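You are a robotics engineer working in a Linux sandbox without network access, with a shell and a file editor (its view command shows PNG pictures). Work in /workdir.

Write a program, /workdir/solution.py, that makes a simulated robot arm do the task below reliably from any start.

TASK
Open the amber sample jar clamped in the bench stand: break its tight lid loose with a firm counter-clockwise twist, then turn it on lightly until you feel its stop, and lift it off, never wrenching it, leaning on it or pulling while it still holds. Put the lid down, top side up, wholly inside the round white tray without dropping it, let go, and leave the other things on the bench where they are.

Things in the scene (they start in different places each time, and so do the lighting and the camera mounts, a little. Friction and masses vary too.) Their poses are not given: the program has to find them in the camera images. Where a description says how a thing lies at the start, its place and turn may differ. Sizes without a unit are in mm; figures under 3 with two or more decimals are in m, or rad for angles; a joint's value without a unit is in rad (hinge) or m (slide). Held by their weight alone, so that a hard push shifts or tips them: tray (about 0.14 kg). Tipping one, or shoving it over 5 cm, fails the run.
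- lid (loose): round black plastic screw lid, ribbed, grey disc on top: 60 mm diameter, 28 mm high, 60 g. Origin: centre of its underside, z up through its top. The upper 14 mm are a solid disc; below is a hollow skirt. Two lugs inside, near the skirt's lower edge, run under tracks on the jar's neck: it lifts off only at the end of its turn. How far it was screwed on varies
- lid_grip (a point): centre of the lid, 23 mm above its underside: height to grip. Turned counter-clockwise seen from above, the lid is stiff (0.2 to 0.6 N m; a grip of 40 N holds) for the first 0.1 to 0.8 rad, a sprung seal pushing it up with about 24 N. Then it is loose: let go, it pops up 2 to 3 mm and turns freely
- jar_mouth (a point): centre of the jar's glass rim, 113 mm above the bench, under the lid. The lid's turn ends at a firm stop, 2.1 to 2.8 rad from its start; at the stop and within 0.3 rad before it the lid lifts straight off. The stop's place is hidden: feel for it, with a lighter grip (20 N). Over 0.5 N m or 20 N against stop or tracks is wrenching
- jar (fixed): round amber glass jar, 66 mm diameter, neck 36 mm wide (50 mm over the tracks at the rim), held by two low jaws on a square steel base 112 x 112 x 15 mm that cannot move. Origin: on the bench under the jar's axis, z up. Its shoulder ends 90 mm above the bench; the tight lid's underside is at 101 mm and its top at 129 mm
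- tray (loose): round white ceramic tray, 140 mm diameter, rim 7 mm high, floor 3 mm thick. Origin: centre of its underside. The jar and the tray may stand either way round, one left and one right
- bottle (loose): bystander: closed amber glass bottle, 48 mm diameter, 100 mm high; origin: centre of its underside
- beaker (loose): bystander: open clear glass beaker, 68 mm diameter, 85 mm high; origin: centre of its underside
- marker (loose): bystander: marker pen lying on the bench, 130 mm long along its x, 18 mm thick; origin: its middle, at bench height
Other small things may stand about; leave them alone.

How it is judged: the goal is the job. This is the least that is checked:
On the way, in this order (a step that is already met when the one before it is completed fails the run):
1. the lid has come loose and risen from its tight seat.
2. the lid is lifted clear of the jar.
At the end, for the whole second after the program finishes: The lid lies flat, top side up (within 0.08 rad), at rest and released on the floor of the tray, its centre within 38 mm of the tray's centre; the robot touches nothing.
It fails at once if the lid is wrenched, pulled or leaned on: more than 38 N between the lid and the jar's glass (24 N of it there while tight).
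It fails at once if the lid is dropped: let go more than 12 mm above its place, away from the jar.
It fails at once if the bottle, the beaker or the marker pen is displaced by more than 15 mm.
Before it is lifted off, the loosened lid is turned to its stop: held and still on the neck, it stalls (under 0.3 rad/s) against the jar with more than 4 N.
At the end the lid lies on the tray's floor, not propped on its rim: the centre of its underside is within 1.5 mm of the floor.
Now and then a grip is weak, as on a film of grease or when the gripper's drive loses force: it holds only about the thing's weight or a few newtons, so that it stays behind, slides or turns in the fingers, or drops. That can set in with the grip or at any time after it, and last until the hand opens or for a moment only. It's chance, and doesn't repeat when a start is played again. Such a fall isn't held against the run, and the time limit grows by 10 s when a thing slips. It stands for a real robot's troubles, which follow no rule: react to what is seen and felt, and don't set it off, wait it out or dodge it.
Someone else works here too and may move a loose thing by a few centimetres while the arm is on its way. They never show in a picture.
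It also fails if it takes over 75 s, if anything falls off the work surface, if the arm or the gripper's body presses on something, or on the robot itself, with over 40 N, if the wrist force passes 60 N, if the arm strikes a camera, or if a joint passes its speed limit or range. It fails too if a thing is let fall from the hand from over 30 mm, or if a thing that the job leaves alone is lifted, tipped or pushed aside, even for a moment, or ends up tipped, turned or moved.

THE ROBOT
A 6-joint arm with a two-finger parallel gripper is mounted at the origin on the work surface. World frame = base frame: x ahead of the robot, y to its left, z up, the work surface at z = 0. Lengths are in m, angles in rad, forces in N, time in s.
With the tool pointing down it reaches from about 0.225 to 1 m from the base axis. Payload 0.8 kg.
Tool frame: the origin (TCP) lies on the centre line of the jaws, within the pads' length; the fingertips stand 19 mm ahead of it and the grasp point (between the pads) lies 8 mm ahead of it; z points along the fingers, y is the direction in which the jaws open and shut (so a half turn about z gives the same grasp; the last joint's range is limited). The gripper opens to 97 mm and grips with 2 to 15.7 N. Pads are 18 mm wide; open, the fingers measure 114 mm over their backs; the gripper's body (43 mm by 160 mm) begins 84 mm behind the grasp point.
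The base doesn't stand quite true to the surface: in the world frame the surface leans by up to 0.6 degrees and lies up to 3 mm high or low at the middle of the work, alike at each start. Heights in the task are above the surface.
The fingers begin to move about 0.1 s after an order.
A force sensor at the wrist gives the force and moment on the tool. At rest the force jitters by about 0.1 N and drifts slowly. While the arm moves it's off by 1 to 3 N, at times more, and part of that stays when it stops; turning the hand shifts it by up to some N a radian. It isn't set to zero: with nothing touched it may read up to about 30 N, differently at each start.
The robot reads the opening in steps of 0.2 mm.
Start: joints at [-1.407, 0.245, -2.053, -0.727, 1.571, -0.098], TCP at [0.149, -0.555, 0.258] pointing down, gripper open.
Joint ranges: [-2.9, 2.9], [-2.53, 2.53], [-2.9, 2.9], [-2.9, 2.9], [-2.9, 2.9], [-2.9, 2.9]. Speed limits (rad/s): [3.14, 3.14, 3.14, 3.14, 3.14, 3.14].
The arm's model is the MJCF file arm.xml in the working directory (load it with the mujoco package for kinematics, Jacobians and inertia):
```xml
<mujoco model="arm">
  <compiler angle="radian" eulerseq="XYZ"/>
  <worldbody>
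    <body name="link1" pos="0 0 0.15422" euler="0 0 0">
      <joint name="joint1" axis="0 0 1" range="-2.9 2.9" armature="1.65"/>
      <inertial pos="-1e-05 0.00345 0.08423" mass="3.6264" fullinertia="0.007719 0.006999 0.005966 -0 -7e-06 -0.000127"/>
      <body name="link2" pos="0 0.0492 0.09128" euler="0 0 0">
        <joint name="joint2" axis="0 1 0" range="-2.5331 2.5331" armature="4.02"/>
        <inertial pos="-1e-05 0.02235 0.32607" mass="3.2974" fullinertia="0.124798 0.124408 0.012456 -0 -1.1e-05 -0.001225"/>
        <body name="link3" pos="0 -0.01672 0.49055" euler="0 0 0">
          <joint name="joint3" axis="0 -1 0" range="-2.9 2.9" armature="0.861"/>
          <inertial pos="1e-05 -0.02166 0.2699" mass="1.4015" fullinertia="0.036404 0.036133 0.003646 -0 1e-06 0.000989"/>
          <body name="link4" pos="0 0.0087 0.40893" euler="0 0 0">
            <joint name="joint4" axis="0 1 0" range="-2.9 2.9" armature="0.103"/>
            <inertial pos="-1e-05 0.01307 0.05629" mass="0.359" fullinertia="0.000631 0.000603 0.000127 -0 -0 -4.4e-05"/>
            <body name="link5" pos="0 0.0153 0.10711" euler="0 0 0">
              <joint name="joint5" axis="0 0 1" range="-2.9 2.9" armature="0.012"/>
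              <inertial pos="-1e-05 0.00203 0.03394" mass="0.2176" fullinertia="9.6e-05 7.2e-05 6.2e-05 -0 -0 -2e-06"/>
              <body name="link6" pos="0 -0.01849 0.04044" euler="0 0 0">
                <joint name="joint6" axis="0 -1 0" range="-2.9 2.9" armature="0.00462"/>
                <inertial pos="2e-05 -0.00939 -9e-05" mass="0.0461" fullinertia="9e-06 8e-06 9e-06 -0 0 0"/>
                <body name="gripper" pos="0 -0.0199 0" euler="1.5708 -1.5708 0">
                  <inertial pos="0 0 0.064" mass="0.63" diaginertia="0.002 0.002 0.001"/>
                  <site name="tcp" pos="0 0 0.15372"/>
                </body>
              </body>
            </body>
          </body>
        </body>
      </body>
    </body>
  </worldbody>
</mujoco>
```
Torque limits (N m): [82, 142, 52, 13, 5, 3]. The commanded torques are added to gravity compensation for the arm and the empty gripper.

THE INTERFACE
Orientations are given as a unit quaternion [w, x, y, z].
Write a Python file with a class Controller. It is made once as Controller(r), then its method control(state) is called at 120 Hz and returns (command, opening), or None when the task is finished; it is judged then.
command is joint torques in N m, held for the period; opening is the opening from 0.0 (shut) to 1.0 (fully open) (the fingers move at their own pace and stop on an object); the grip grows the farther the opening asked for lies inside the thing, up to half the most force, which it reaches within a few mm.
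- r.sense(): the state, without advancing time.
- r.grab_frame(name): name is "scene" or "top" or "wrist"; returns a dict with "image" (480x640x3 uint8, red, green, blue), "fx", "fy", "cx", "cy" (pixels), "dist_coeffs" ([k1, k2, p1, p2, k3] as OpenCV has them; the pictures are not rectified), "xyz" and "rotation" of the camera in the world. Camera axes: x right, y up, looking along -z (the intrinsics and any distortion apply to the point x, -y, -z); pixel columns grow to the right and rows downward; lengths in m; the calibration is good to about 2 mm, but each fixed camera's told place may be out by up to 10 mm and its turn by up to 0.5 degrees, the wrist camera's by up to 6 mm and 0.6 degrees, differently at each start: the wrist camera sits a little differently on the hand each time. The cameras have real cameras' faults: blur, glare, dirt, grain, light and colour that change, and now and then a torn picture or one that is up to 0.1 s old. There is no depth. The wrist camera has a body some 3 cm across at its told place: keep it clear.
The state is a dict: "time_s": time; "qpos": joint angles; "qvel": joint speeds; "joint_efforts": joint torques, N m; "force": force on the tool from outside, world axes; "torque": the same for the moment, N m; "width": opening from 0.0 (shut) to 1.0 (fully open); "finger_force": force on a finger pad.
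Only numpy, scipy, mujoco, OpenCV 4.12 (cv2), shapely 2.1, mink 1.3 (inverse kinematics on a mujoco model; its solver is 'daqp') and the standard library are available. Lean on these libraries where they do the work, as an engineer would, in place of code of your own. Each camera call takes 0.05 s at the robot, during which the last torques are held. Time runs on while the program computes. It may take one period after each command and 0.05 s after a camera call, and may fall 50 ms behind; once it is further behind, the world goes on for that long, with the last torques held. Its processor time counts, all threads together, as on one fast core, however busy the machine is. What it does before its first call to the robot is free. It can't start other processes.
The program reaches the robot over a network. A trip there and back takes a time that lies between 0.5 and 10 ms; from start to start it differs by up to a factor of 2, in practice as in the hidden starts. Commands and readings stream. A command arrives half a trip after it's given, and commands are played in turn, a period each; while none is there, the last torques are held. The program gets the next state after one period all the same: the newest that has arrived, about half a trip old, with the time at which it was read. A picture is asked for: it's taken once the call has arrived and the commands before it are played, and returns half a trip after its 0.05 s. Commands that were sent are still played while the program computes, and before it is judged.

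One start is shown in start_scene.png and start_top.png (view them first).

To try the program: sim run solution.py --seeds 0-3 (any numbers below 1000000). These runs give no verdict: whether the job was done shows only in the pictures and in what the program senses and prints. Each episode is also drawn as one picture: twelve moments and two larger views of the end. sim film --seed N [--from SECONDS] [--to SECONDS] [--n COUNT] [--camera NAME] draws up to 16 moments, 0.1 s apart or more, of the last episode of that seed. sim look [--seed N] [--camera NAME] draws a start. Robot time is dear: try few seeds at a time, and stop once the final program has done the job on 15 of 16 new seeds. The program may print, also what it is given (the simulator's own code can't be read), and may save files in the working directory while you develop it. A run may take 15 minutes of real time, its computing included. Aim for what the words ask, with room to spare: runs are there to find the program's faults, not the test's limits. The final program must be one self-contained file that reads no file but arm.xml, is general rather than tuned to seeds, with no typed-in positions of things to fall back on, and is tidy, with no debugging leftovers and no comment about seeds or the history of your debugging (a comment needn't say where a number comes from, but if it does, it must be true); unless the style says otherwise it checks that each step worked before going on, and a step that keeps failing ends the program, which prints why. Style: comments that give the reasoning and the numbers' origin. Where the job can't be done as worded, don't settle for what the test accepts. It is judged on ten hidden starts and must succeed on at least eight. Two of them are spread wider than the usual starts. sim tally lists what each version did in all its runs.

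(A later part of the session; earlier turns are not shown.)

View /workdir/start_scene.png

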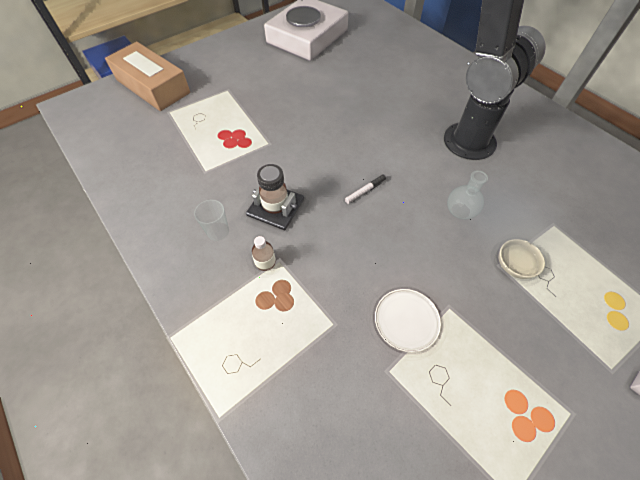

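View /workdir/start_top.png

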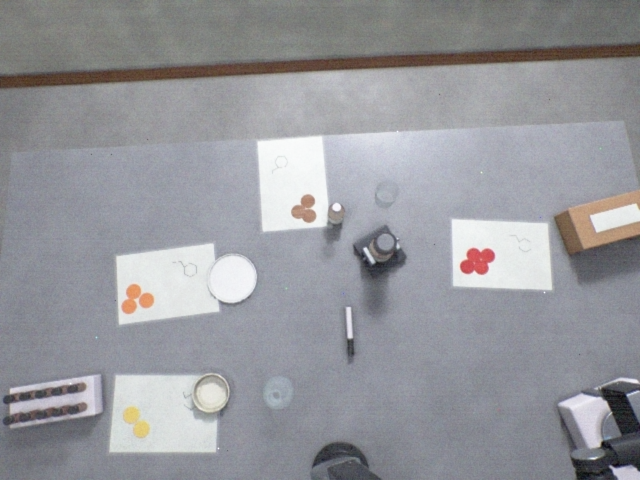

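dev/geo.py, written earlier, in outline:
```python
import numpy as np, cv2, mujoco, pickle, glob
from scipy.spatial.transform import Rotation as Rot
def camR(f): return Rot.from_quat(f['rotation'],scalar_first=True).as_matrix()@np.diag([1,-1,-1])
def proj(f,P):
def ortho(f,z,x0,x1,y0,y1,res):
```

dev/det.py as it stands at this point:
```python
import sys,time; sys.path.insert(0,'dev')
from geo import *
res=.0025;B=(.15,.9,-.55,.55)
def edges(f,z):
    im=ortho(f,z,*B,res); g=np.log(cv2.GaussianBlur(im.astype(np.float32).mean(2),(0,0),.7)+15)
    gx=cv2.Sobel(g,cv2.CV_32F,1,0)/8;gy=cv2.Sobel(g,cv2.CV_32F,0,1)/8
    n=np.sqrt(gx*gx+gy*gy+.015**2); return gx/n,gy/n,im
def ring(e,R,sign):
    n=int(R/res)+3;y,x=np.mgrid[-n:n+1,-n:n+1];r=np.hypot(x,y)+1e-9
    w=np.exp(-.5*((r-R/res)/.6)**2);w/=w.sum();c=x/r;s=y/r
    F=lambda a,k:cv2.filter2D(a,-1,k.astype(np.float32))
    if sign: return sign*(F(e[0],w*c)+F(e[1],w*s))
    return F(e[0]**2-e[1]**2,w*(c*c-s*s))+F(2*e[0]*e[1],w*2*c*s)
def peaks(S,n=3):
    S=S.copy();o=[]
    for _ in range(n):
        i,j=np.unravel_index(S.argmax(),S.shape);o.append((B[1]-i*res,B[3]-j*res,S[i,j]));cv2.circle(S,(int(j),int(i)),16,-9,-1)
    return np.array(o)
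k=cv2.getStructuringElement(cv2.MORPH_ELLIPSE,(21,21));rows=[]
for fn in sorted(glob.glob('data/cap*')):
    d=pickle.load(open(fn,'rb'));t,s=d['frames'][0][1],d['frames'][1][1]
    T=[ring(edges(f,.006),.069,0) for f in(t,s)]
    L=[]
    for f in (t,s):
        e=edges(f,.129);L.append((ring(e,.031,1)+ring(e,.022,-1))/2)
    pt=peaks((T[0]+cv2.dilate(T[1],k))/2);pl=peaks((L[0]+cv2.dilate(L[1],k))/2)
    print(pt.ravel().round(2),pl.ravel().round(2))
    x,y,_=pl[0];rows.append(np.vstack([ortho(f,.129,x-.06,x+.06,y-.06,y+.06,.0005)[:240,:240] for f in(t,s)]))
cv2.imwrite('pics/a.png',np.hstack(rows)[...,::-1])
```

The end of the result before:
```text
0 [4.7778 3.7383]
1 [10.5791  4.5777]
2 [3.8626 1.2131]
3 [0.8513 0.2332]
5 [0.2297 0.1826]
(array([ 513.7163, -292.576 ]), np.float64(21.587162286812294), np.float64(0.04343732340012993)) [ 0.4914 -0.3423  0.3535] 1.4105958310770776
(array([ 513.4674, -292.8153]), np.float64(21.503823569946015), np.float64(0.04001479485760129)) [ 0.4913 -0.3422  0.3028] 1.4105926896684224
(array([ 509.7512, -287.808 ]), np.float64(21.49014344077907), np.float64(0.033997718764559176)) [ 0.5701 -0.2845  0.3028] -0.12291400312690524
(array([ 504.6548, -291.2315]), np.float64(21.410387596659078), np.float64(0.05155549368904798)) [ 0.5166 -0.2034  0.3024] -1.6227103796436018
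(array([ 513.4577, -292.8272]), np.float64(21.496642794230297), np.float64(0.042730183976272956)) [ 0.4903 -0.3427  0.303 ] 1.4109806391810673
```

```bash
cd /workdir; cat > solution.py <<'E'
"""Unscrew the lid of the clamped sample jar and lay it in the white tray."""
from collections import deque

import cv2
import mink
import mujoco
import numpy as np
from scipy.ndimage import uniform_filter1d
from scipy.optimize import least_squares
from scipy.spatial.transform import Rotation

cv2.setNumThreads(1)

DT = 1 / 120
LID_RADIUS, LID_HEIGHT, LID_TOP = 0.030, 0.028, 0.129
TRAY_RADIUS, TRAY_RIM, TRAY_FLOOR = 0.070, 0.007, 0.003
JAW_SPAN, FINGERTIP = 0.097, 0.019
DISC_RADIUS = 0.022
COULOMB = np.array([4.8, 10.6, 3.9, 0.85, 0.35, 0.23])
VISCOUS = np.array([3.7, 4.6, 1.2, 0.23, 0.18, 0.18])
BANDWIDTH = np.array([22, 22, 24, 26, 32, 36.0])
TORQUE_LIMIT = np.array([82, 142, 52, 13, 5, 3.0])


class Failure(Exception):
    pass


class Picture:
    def __init__(self, frame):
        self.grey = cv2.cvtColor(frame["image"], cv2.COLOR_RGB2GRAY).astype(np.float32)
        self.eye = np.asarray(frame["xyz"], float)
        self.axes = Rotation.from_quat(frame["rotation"], scalar_first=True).as_matrix() * [1, -1, -1]
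        self.matrix = np.array([[frame["fx"], 0, frame["cx"]], [0, frame["fy"], frame["cy"]], [0, 0, 1]])
        self.distortion = np.asarray(frame["dist_coeffs"], float)

    def plan(self, centre, reach, cell):
        n = round(reach / cell)
        corner = np.asarray(centre) - [n * cell, n * cell, 0]
        to_ray = self.axes.T @ np.column_stack([[cell, 0, 0], [0, cell, 0], corner - self.eye])
        u, v = cv2.initUndistortRectifyMap(self.matrix, self.distortion, np.linalg.inv(to_ray),
                                           np.eye(3), (2 * n + 1, 2 * n + 1), cv2.CV_32FC1)
        return cv2.remap(self.grey, u, v, cv2.INTER_LINEAR, borderMode=cv2.BORDER_REPLICATE)

    def ring_scores(self, rings, centre, reach, cell):
        level = np.log(cv2.GaussianBlur(self.plan(centre, reach, cell), (0, 0), 0.7) + 15)
        gx, gy = (cv2.Sobel(level, cv2.CV_32F, d, 1 - d, scale=1 / 8) for d in (1, 0))
        size = np.sqrt(gx * gx + gy * gy + 0.015 ** 2)
        gx, gy = gx / size, gy / size
        total = 0
        for radius, polarity in rings:
            n = int(radius / cell) + 3
            y, x = np.mgrid[-n:n + 1, -n:n + 1]
            weight = np.exp(-0.5 * ((np.hypot(x, y) - radius / cell) / 0.6) ** 2)
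            weight /= weight.sum()
            angle = np.arctan2(y, x)
            if polarity:
                a, b = polarity * gx, polarity * gy
            else:
                a, b, angle = gx * gx - gy * gy, 2 * gx * gy, 2 * angle
            total = total + cv2.filter2D(a, -1, weight * np.cos(angle)) + cv2.filter2D(b, -1, weight * np.sin(angle))
        return total / len(rings)

    def measure_lid(self, guess, reach=0.04):
        centre, score = find_circle([self], LID_RINGS[1:], guess, reach + LID_RADIUS, 0.0015)
        cell, n, rays = 0.0002, 160, 90
        view = self.plan(centre, n * cell, cell)
        polar = cv2.warpPolar(view, (2 * n, rays), (n, n), n, cv2.INTER_LINEAR | cv2.WARP_FILL_OUTLIERS)
        slope = np.gradient(cv2.GaussianBlur(polar, (21, 1), 4), axis=1)
        radii = np.arange(2 * n) * cell / 2
        near = abs(radii - DISC_RADIUS) < 0.0045
        angle = np.arange(rays) * 2 * np.pi / rays
        edge = radii[near][slope[:, near].argmin(1)][:, None] * np.column_stack([np.cos(angle), np.sin(angle)])
        fit = least_squares(lambda c: np.linalg.norm(edge - c[:2], axis=1) - c[2],
                            [0, 0, np.median(np.linalg.norm(edge, axis=1))], loss="cauchy", f_scale=3e-4, max_nfev=25)
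        if np.mean(abs(fit.fun) < 5e-4) < 0.7:
            return None
        return self.eye + (centre + [*fit.x[:2], 0] - self.eye) * DISC_RADIUS / fit.x[2]


LID_RINGS = ((LID_RADIUS + 0.001, 1), (DISC_RADIUS, -1))
TRAY_RINGS = ((TRAY_RADIUS - 0.001, 0),)


def find_circle(pictures, rings, centre, reach, cell=0.0025):
    maps = [picture.ring_scores(rings, centre, reach, cell) for picture in pictures]
    slack = cv2.getStructuringElement(cv2.MORPH_ELLIPSE, (2 * round(0.03 / cell) + 1,) * 2)
    score = (maps[0] + sum(cv2.dilate(other, slack) for other in maps[1:])) / len(maps)
    _, best, _, place = cv2.minMaxLoc(score)
    return np.asarray(centre) + [*((np.array(place) - len(score) // 2) * cell), 0], best


def pointing_down(yaw):
    c, s = np.cos(yaw), np.sin(yaw)
    return np.array([[c, s, 0], [s, -c, 0], [0, 0, -1.0]])


class Arm:
    def __init__(self):
        self.model = mujoco.MjModel.from_xml_path("arm.xml")
        self.data = mujoco.MjData(self.model)
        self.reference = mink.Configuration(self.model)
        self.task = mink.FrameTask("tcp", "site", position_cost=1.0, orientation_cost=1.0)
        self.task.set_target_from_configuration(self.reference)
        mink.solve_ik(self.reference, [self.task], DT, "daqp", 1e-6)
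        self.inertia = np.zeros((6, 6))
        self.integral = np.zeros(6)
        self.speed = np.zeros(6)
        self.readings = deque(maxlen=30)
        self.goal = None
        self.twist_limit = TORQUE_LIMIT[5]
        self.coast = False

    def update(self, state):
        self.state = state
        self.data.qpos[:] = state["qpos"]
        mujoco.mj_forward(self.model, self.data)
        mujoco.mj_fullM(self.model, self.data, self.inertia)
        self.position = self.data.site("tcp").xpos.copy()
        self.axes = self.data.site("tcp").xmat.reshape(3, 3).copy()
        self.yaw = state["qpos"][0] - state["qpos"][5]
        self.readings.append(np.r_[state["force"], state["torque"]])
        if self.goal is None:
            self.goal = np.r_[self.position, self.yaw]
            self.reference.update(state["qpos"])
            self.advance_reference()

    def advance_reference(self):
        self.task.set_target(mink.SE3.from_rotation_and_translation(
            mink.SO3.from_matrix(pointing_down(self.goal[3])), self.goal[:3]))
        speed = mink.solve_ik(self.reference, [self.task], DT, "daqp", 1e-6)
        self.reference.integrate_inplace(speed, DT)
        return speed

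    def torques(self):
        error = self.reference.q - self.speed * DT / 2 - self.state["qpos"]
        speed = self.advance_reference()
        acceleration = np.clip((speed - self.speed) / DT, -5, 5)
        self.speed = speed
        if self.coast:
            return np.zeros(6)
        mass = np.diag(self.inertia)
        spring = mass * BANDWIDTH ** 2 * error
        tolerance = np.array([2, 2, 2, 5, 8, 30]) * 1e-4
        active = (abs(error) > tolerance) | (abs(speed) > 1e-3)
        self.integral = np.clip(self.integral + 4 * DT * spring * active, -0.7 * COULOMB, 0.7 * COULOMB)
        friction = 0.8 * COULOMB * np.clip((speed / 12 + error / 3) / tolerance, -1, 1) + VISCOUS * speed
        torque = (self.inertia @ acceleration + spring + self.integral + friction
                  + 1.4 * BANDWIDTH * mass * (speed - self.state["qvel"]))
        torque[5] = max(torque[5], -self.twist_limit)
        return np.clip(torque, -0.6 * TORQUE_LIMIT, 0.6 * TORQUE_LIMIT)


class Controller:
    def __init__(self, r):
        self.robot = r
        self.arm = Arm()
        self.opening = 1.0
        self.zero = np.zeros(6)
        self.drift = None
        self.steps = self.job()

    def control(self, state):
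        self.arm.update(state)
        try:
            next(self.steps)
        except StopIteration:
            return None
        except Failure as failure:
            self.say(f"giving up: {failure}")
            return None
        return self.arm.torques(), self.opening

    def say(self, text):
        print(f"{self.arm.state['time_s']:5.1f} s  {text}")

    def load(self, samples=5):
        wrench = np.mean(list(self.arm.readings)[-samples:], axis=0) - self.zero
        if self.drift is not None:
            wrench -= [np.interp(self.arm.yaw, self.drift[0], row) for row in self.drift[1:]]
        return wrench

    def tare(self):
        yield from self.wait(0.3)
        self.zero = self.zero + self.load(24)

    def wait(self, seconds):
        for _ in range(round(seconds / DT)):
            yield

    def move(self, position=None, yaw=None, speed=0.25, rate=1.2):
        start = self.arm.goal.copy()
        way = np.r_[start[:3] if position is None else position, start[3] if yaw is None else yaw] - start
        distance = np.linalg.norm(way[:3])
        duration = max(0.35, distance / speed, 2.5 * np.sqrt(distance), abs(way[3]) / rate)
        for u in np.linspace(0, 1, round(duration / DT))[1:]:
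            self.arm.goal = start + way * u ** 3 * (10 - 15 * u + 6 * u * u)
            yield

    def photograph(self, camera):
        self.arm.coast = True
        yield from self.wait(0.03)
        picture = Picture(self.robot.grab_frame(camera))
        self.arm.coast = False
        return picture

    def sight_lid(self, guess):
        yield from self.wait(0.3)
        found = []
        for _ in range(5):
            picture = yield from self.photograph("wrist")
            top = picture.measure_lid(guess)
            if top is not None:
                for other in found:
                    if np.linalg.norm(top - other) < 0.001:
                        return (top + other) / 2
                found.append(top)
        return None

    def survey(self):
        pictures = []
        for camera in ("top", "scene"):
            pictures.append((yield from self.photograph(camera)))
        lid, a = find_circle(pictures, LID_RINGS, [0.5, 0, LID_TOP], 0.55)
        tray, b = find_circle(pictures, TRAY_RINGS, [0.5, 0, TRAY_RIM], 0.55)
        self.say(f"{lid} {a} {tray} {b}")
        return lid, tray

    def centre(self, lid):
        arm = self.arm
        self.first_yaw = np.arctan2(lid[1], lid[0]) - 1.65
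        self.last_yaw = self.first_yaw + 3.3
        yield from self.move([*lid[:2], 0.22], self.last_yaw)
        lid = yield from self.sight_lid(lid)
        yield from self.move([*lid[:2], LID_TOP + 0.04])
        first, first_axes = (yield from self.sight_lid(lid)), arm.axes
        sweep = []
        for _ in self.move(yaw=self.first_yaw, rate=1.0):
            sweep.append(np.r_[arm.yaw, arm.readings[-1]])
            yield
        sweep = np.array(sweep)
        self.drift = uniform_filter1d(sweep[sweep[:, 0].argsort()], 11, axis=0).T.copy()
        self.drift[1:4] = uniform_filter1d(self.drift[1:4], 90, axis=1)
        second, second_axes = (yield from self.sight_lid(lid)), arm.axes
        self.bias = np.r_[np.linalg.solve((first_axes - second_axes)[:2, :2], (first - second)[:2]), 0]
        self.say(f"{lid} {first} {second} {self.bias}")
        return (first - first_axes @ self.bias + second - second_axes @ self.bias) / 2

    def job(self):
        yield
E
cat > dev/log.py <<'E'

import pickle
np.set_printoptions(precision=4,suppress=True)
_C=Controller
class _R:
    def __init__(s,r): s.r=r; s.fr=[]; s.t=0
    def grab_frame(s,n):
        f=s.r.grab_frame(n); s.fr.append((n,s.t,f)); return f
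    def sense(s): return s.r.sense()
class Controller(_C):
    def __init__(s,r):
        s.L=[]; super().__init__(_R(r))
    def dump(s):
        fn='/workdir/data/run_%d.pkl'%int(s.robot.fr[0][2]['xyz'][0]*1e6); pickle.dump((s.L,s.robot.fr),open(fn,'wb')); print(fn)
    def control(s,st):
        s.robot.t=st['time_s']
        try: o=super().control(st)
        except Exception: s.dump(); raise
        if o is None: s.dump(); return None
        s.L.append(dict(st,tau=o[0],op=o[1],p=s.arm.position,yaw=s.arm.yaw,ref=s.arm.goal.copy(),qd=s.arm.reference.q,load=s.load()))
        return o
E
cat > dev/ex2.py <<'E'
def job(s):
    arm=s.arm
    lid,tray=yield from s.survey(); lid=yield from s.centre(lid); print(lid)
    yield from s.move(lid+[0,0,.035]); s.opening=0.2; yield from s.wait(.6); yield from s.tare()
    while s.load()[2]<2 and arm.goal[2]>.135: arm.goal[2]-=.008*DT; yield
    print('touch',arm.position[2]-.019)
    yield from s.move(lid+[0,0,.035]); s.opening=1; yield from s.wait(.8)
    yield from s.move(lid+[0,0,.001],speed=.04)
    a=yield from s.sight_lid(lid); print(a-arm.axes@s.bias)
    yield from s.tare(); s.opening=0.; yield from s.wait(1)
    for i in range(int(1.15/.4/DT)):
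        arm.goal[3]+=.4*DT; yield
        if np.linalg.norm(s.load()[:2])>12: break
    yield from s.wait(.3); s.opening=1.; yield from s.wait(.5); yield from s.move(yaw=s.first_yaw)
    a=yield from s.sight_lid(lid); print(a-arm.axes@s.bias)
    for o in(.62,.61,.6,.58,.55,.4,0):
        s.opening=o; yield from s.wait(.5); print(o,arm.state['width'],arm.state['finger_force'])
Controller.job=job
E
cat > dev/pl.py <<'E'
import sys,os; sys.path.insert(0,'dev')
from geo import *
fn=max(glob.glob('data/run_*'),key=os.path.getmtime) if sys.argv[1]=='-' else 'data/run_%s.pkl'%sys.argv[1]
log,fr=pickle.load(open(fn,'rb'));a,b=map(float,sys.argv[2:4]);log=[l for l in log if a<=l['time_s']<=b]
G=lambda k:np.array([l[k] for l in log]);t=G('time_s')
plot(t,[('perr',1e3*(G('p')-G('ref')[:,:3])),('z',G('p')[:,2]),('yaw',np.c_[G('yaw'),G('ref')[:,3]]),('tau/Fc',G('tau')/[4.8,10.6,3.9,.85,.35,.23]),('F',G('load')[:,:3]),('Txy',G('load')[:,3:5]),('Tz',G('load')[:,5]),('w',np.clip(G('width')*97,55,65)),('ff',G('finger_force'))])
I=[cv2.putText(cv2.resize(f['image'],(400,300)),'%s %.1f'%(n,T),(5,20),0,.6,(255,255,0)) for i,(n,T,f) in enumerate(fr) if a<=T<=b and(i==0 or T-fr[i-1][1]>.25 or n!=fr[i-1][0])]
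if I:
    I+=[I[0]*0]*(-len(I)%4);cv2.imwrite('pics/a.png',np.vstack([np.hstack(I[i:i+4]) for i in range(0,len(I),4)])[...,::-1])
E
cat solution.py dev/log.py dev/ex2.py > dev/t.py; sim run dev/t.py --seeds 1; python dev/pl.py - 0 99
```

View /workdir/pics/p.png

```text
seed 1: ran (24.45 s, 0.16 s of it while the program computed)
  peaks (forces smoothed over 0.04 s; joint_speed as a share of its limit): {'wrist_N': 6.13, 'joint_speed': 0.72}
  printed:
      0.1 s  [ 0.5    -0.2725  0.129 ] 0.805667519569397 [0.58  0.285 0.007] 0.917136549949646
      7.5 s  [ 0.5043 -0.2942  0.1239] [ 0.5044 -0.294   0.1244] [ 0.514  -0.2923  0.1252] [-0.003  -0.0038  0.    ]
    [ 0.5091 -0.2927  0.1248]
    touch 0.1257383403727243
    [ 0.5089 -0.2928  0.1255]
    [ 0.5089 -0.2928  0.1255]
    0.62 0.622328086164043 1.5096130594611168
    0.61 0.6185791217895609 7.849927023053169
    0.6 0.6185791217895609 7.849821969866753
    0.58 0.6185791217895609 7.849919870495796
    0.55 0.6185791217895609 7.85012774169445
    0.4 0.6185791217895609 7.850107178092003
    0 0.6185791217895609 7.849585935473442
    /workdir/data/run_348656.pkl
seed 1 drawn, picture: /workdir/pics/film_10_1.png
1 run
```

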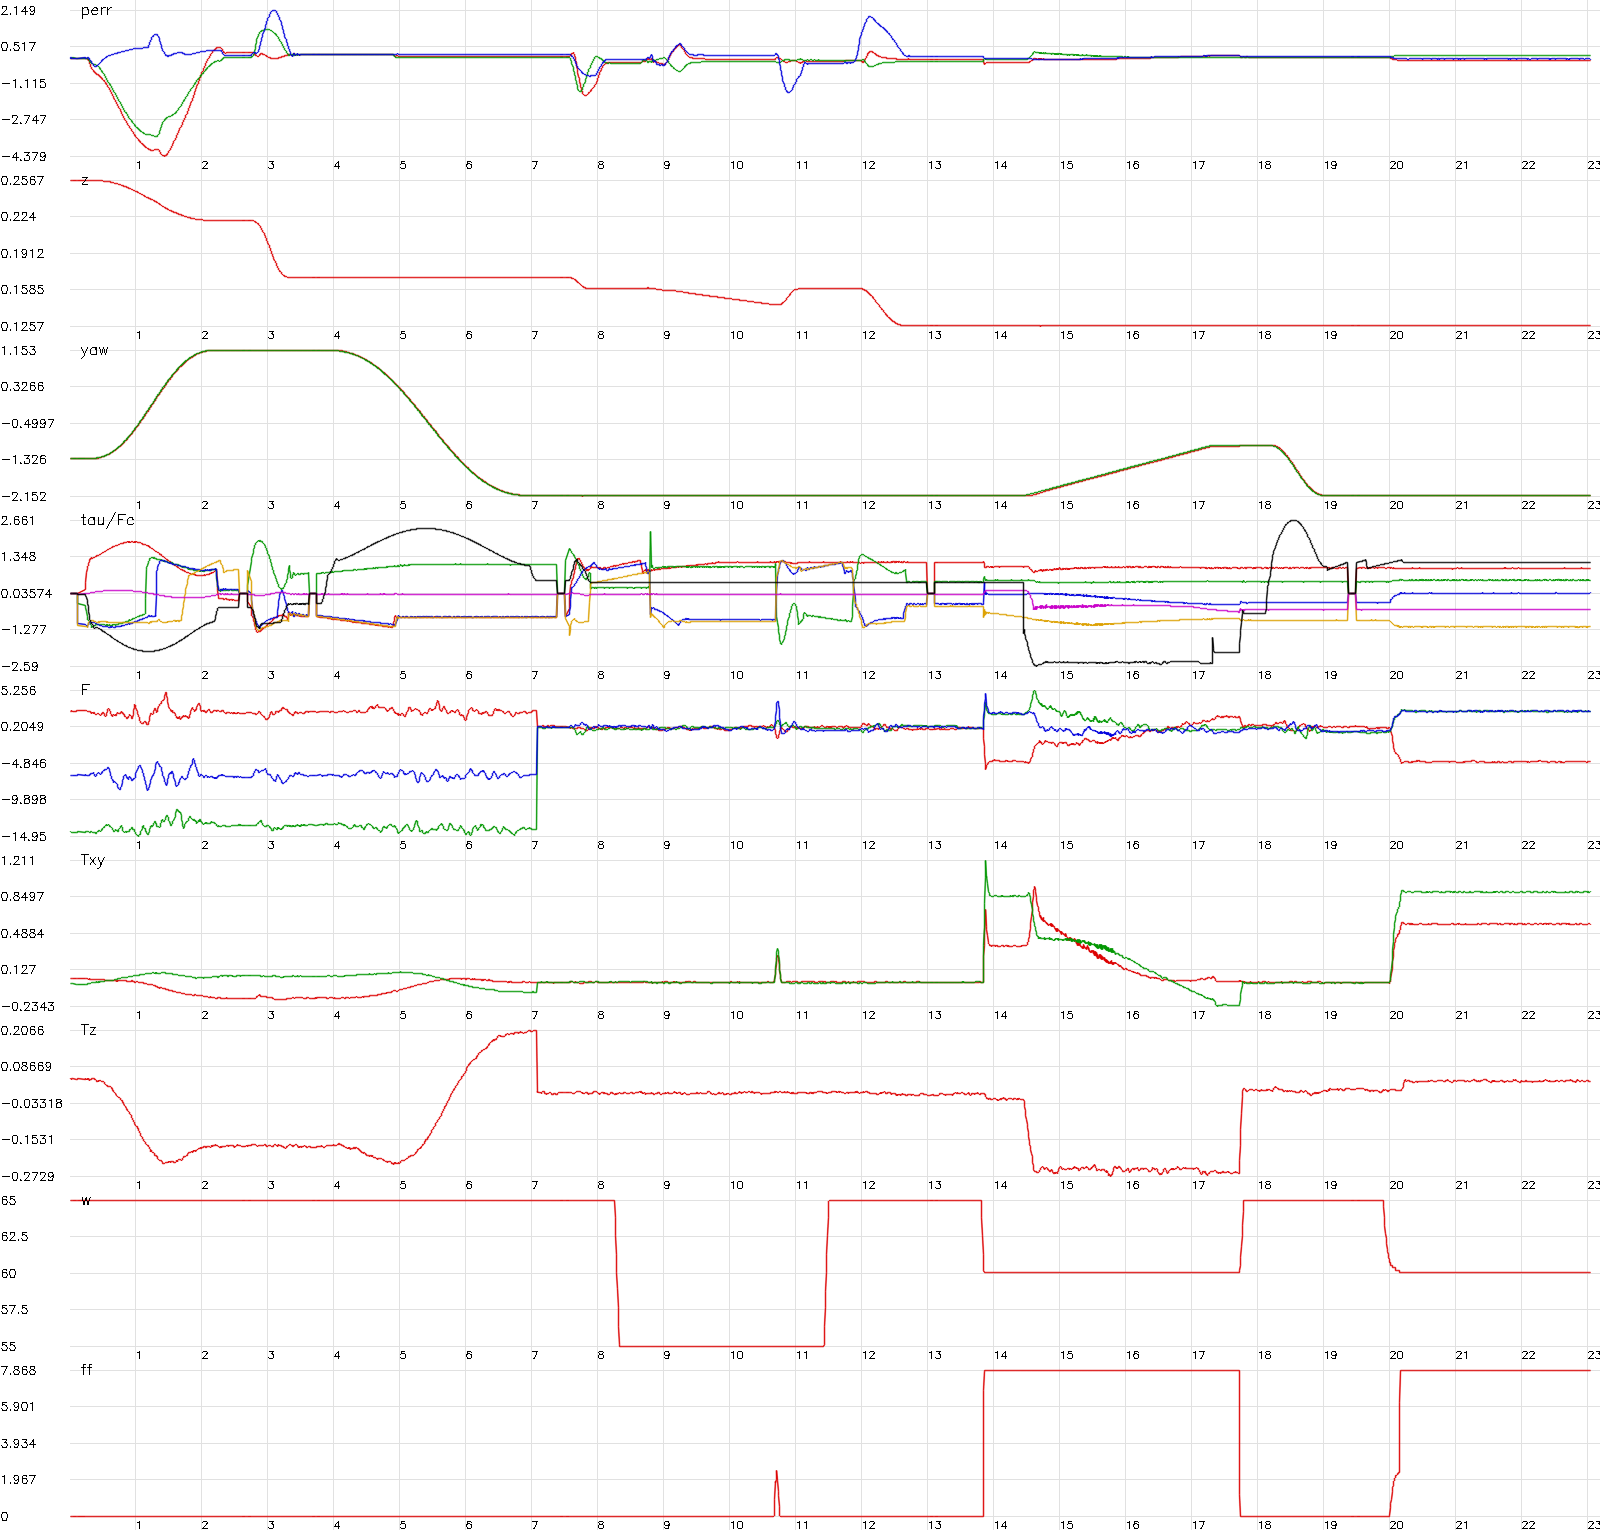

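```bash
cd /workdir; cat > dev/ex3.py <<'E'
def job(s):
    arm=s.arm
    lid,tray=yield from s.survey(); lid=yield from s.centre(lid); print(lid)
    for dz,rate in((.008,.5),(-.007,1.)):
        yield from s.move(lid+[0,0,dz],speed=.04)
        a=yield from s.sight_lid(lid)
        yield from s.tare(); s.opening=0.; yield from s.wait(.6);T=[]
        for i in range(int(1./rate/DT)):
            arm.goal[3]+=rate*DT; yield
            T.append(-s.load()[5])
        s.opening=1.; yield from s.wait(.4); yield from s.move(yaw=s.first_yaw)
        b=yield from s.sight_lid(lid); print(dz,'T',np.array([x.mean() for x in np.array_split(np.array(T),10)]).round(2),'rise',(b-a)*1e3)
Controller.job=job
E
cat solution.py dev/log.py dev/ex3.py > dev/t.py; sim run dev/t.py --seeds 1-4; python dev/pl.py 348656 7 99
```

View /workdir/pics/p.png

```text
seed 1: ran (19.26 s, 0.05 s of it while the program computed)
  peaks (forces smoothed over 0.04 s; joint_speed as a share of its limit): {'wrist_N': 7.3, 'joint_speed': 0.73}
  printed:
      0.1 s  [ 0.5    -0.2725  0.129 ] 0.805667519569397 [0.58  0.285 0.007] 0.917136549949646
      7.5 s  [ 0.5043 -0.2942  0.1239] [ 0.5044 -0.2939  0.1244] [ 0.514  -0.2923  0.1252] [-0.003  -0.0038  0.    ]
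    [ 0.5091 -0.2927  0.1248]
    0.008 T [0.04 0.04 0.04 0.04 0.04 0.04 0.04 0.04 0.04 0.04] rise [-0.0025  0.0376 -0.0455]
    -0.007 T [0.18 0.27 0.26 0.26 0.25 0.26 0.25 0.24 0.24 0.25] rise [ 0.0262 -0.0246  0.0112]
    /workdir/data/run_348656.pkl
seed 2: ran (20.57 s, 0.06 s of it while the program computed)
  peaks (forces smoothed over 0.04 s; joint_speed as a share of its limit): {'wrist_N': 4.73, 'joint_speed': 0.73}
  printed:
      0.1 s  [0.4375 0.26   0.129 ] 0.7269982099533081 [ 0.6225 -0.1275  0.007 ] 0.9451453685760498
      8.9 s  [0.4339 0.2537 0.1275] [0.4339 0.2536 0.1278] [0.4263 0.2611 0.1278] [-0.0052  0.0014  0.    ]
    [0.4298 0.257  0.1278]
    0.008 T [0.17 0.28 0.27 0.28 0.28 0.27 0.26 0.27 0.26 0.26] rise [ 0.0083 -0.0071 -0.0335]
    -0.007 T [0.22 0.28 0.28 0.27 0.28 0.27 0.27 0.27 0.27 0.26] rise [-0.0171 -0.0066 -0.0008]
    /workdir/data/run_363610.pkl
seed 3: ran (19.06 s, 0.06 s of it while the program computed)
  peaks (forces smoothed over 0.04 s; joint_speed as a share of its limit): {'wrist_N': 6.82, 'joint_speed': 0.73}
  printed:
      0.1 s  [ 0.4575 -0.3025  0.129 ] 0.706926167011261 [0.59  0.08  0.007] 0.8123987913131714
      7.4 s  [ 0.4577 -0.2971  0.1282] [ 0.458  -0.2971  0.1281] [ 0.4575 -0.2974  0.1282] [0.0002 0.0001 0.    ]
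    [ 0.4578 -0.2973  0.1281]
    0.008 T [0.03 0.03 0.03 0.03 0.04 0.03 0.04 0.04 0.04 0.04] rise [ 0.0177 -0.0005 -0.0294]
    -0.007 T [0.19 0.29 0.29 0.28 0.29 0.29 0.29 0.29 0.29 0.29] rise [-0.017  -0.019   0.0314]
    /workdir/data/run_376174.pkl
seed 4: ran (21.03 s, 0.13 s of it while the program computed)
  peaks (forces smoothed over 0.04 s; joint_speed as a share of its limit): {'wrist_N': 6.59, 'joint_speed': 0.73}
  printed:
      0.1 s  [0.585  0.2925 0.129 ] 0.8010693192481995 [ 0.465 -0.1    0.007] 0.8846840858459473
      9.2 s  [0.5893 0.2965 0.1254] [0.5894 0.2966 0.1253] [0.5901 0.2944 0.1258] [0.0012 0.0001 0.    ]
    [0.5898 0.2956 0.1256]
    0.008 T [0.2  0.28 0.28 0.28 0.28 0.28 0.28 0.28 0.28 0.28] rise [ 0.0321 -0.0308  0.0749]
    -0.007 T [0.22 0.29 0.29 0.29 0.29 0.29 0.28 0.29 0.29 0.29] rise [0.0708 0.0114 0.0158]
    /workdir/data/run_350535.pkl
seed 1 drawn, picture: /workdir/pics/film_14_1.png
seed 2 drawn, picture: /workdir/pics/film_14_2.png
seed 3 drawn, picture: /workdir/pics/film_14_3.png
seed 4 drawn, picture: /workdir/pics/film_14_4.png
4 run
```

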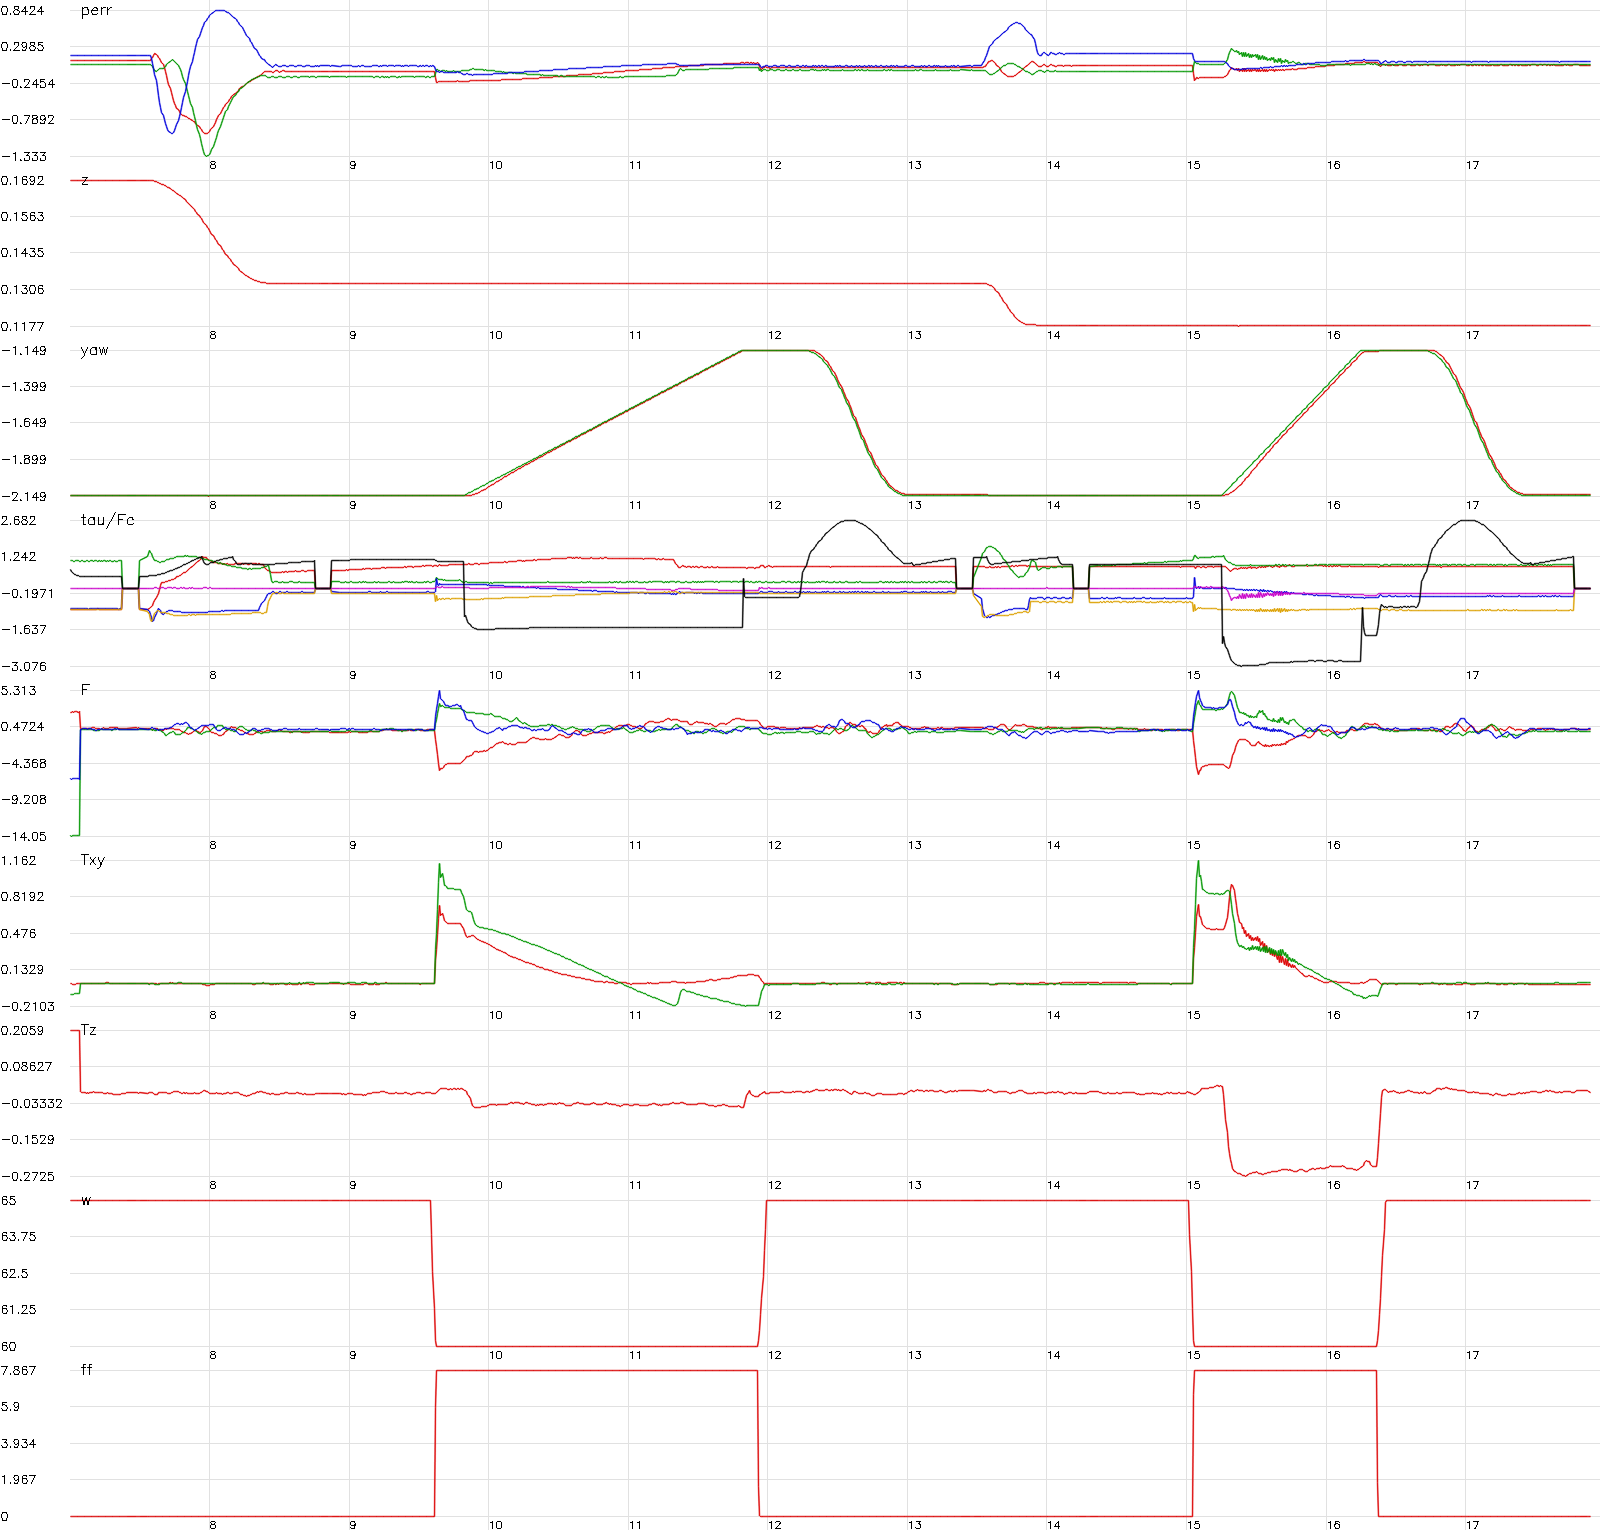

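```bash
cd /workdir; python - <<'E'
import sys; sys.path.insert(0,'dev')
from geo import *
rows=[]
for k in('348656','363610','376174','350535'):
    log,fr=pickle.load(open(f'data/run_{k}.pkl','rb'))
    rows.append(np.hstack([cv2.resize(cv2.convertScaleAbs(fr[i][2]['image'][190:440,200:520],alpha=1.8),None,fx=1.7,fy=1.7,interpolation=cv2.INTER_CUBIC) for i in(-7,-5,-1)]))
cv2.imwrite('pics/a.png',np.vstack(rows)[...,::-1])
E
sim film --seed 2 --from 11 --to 13 --n 2 --camera scene
```

View /workdir/pics/a.png

View /workdir/pics/film_14_2.png

```text
picture: /workdir/pics/part_0_2.png
```

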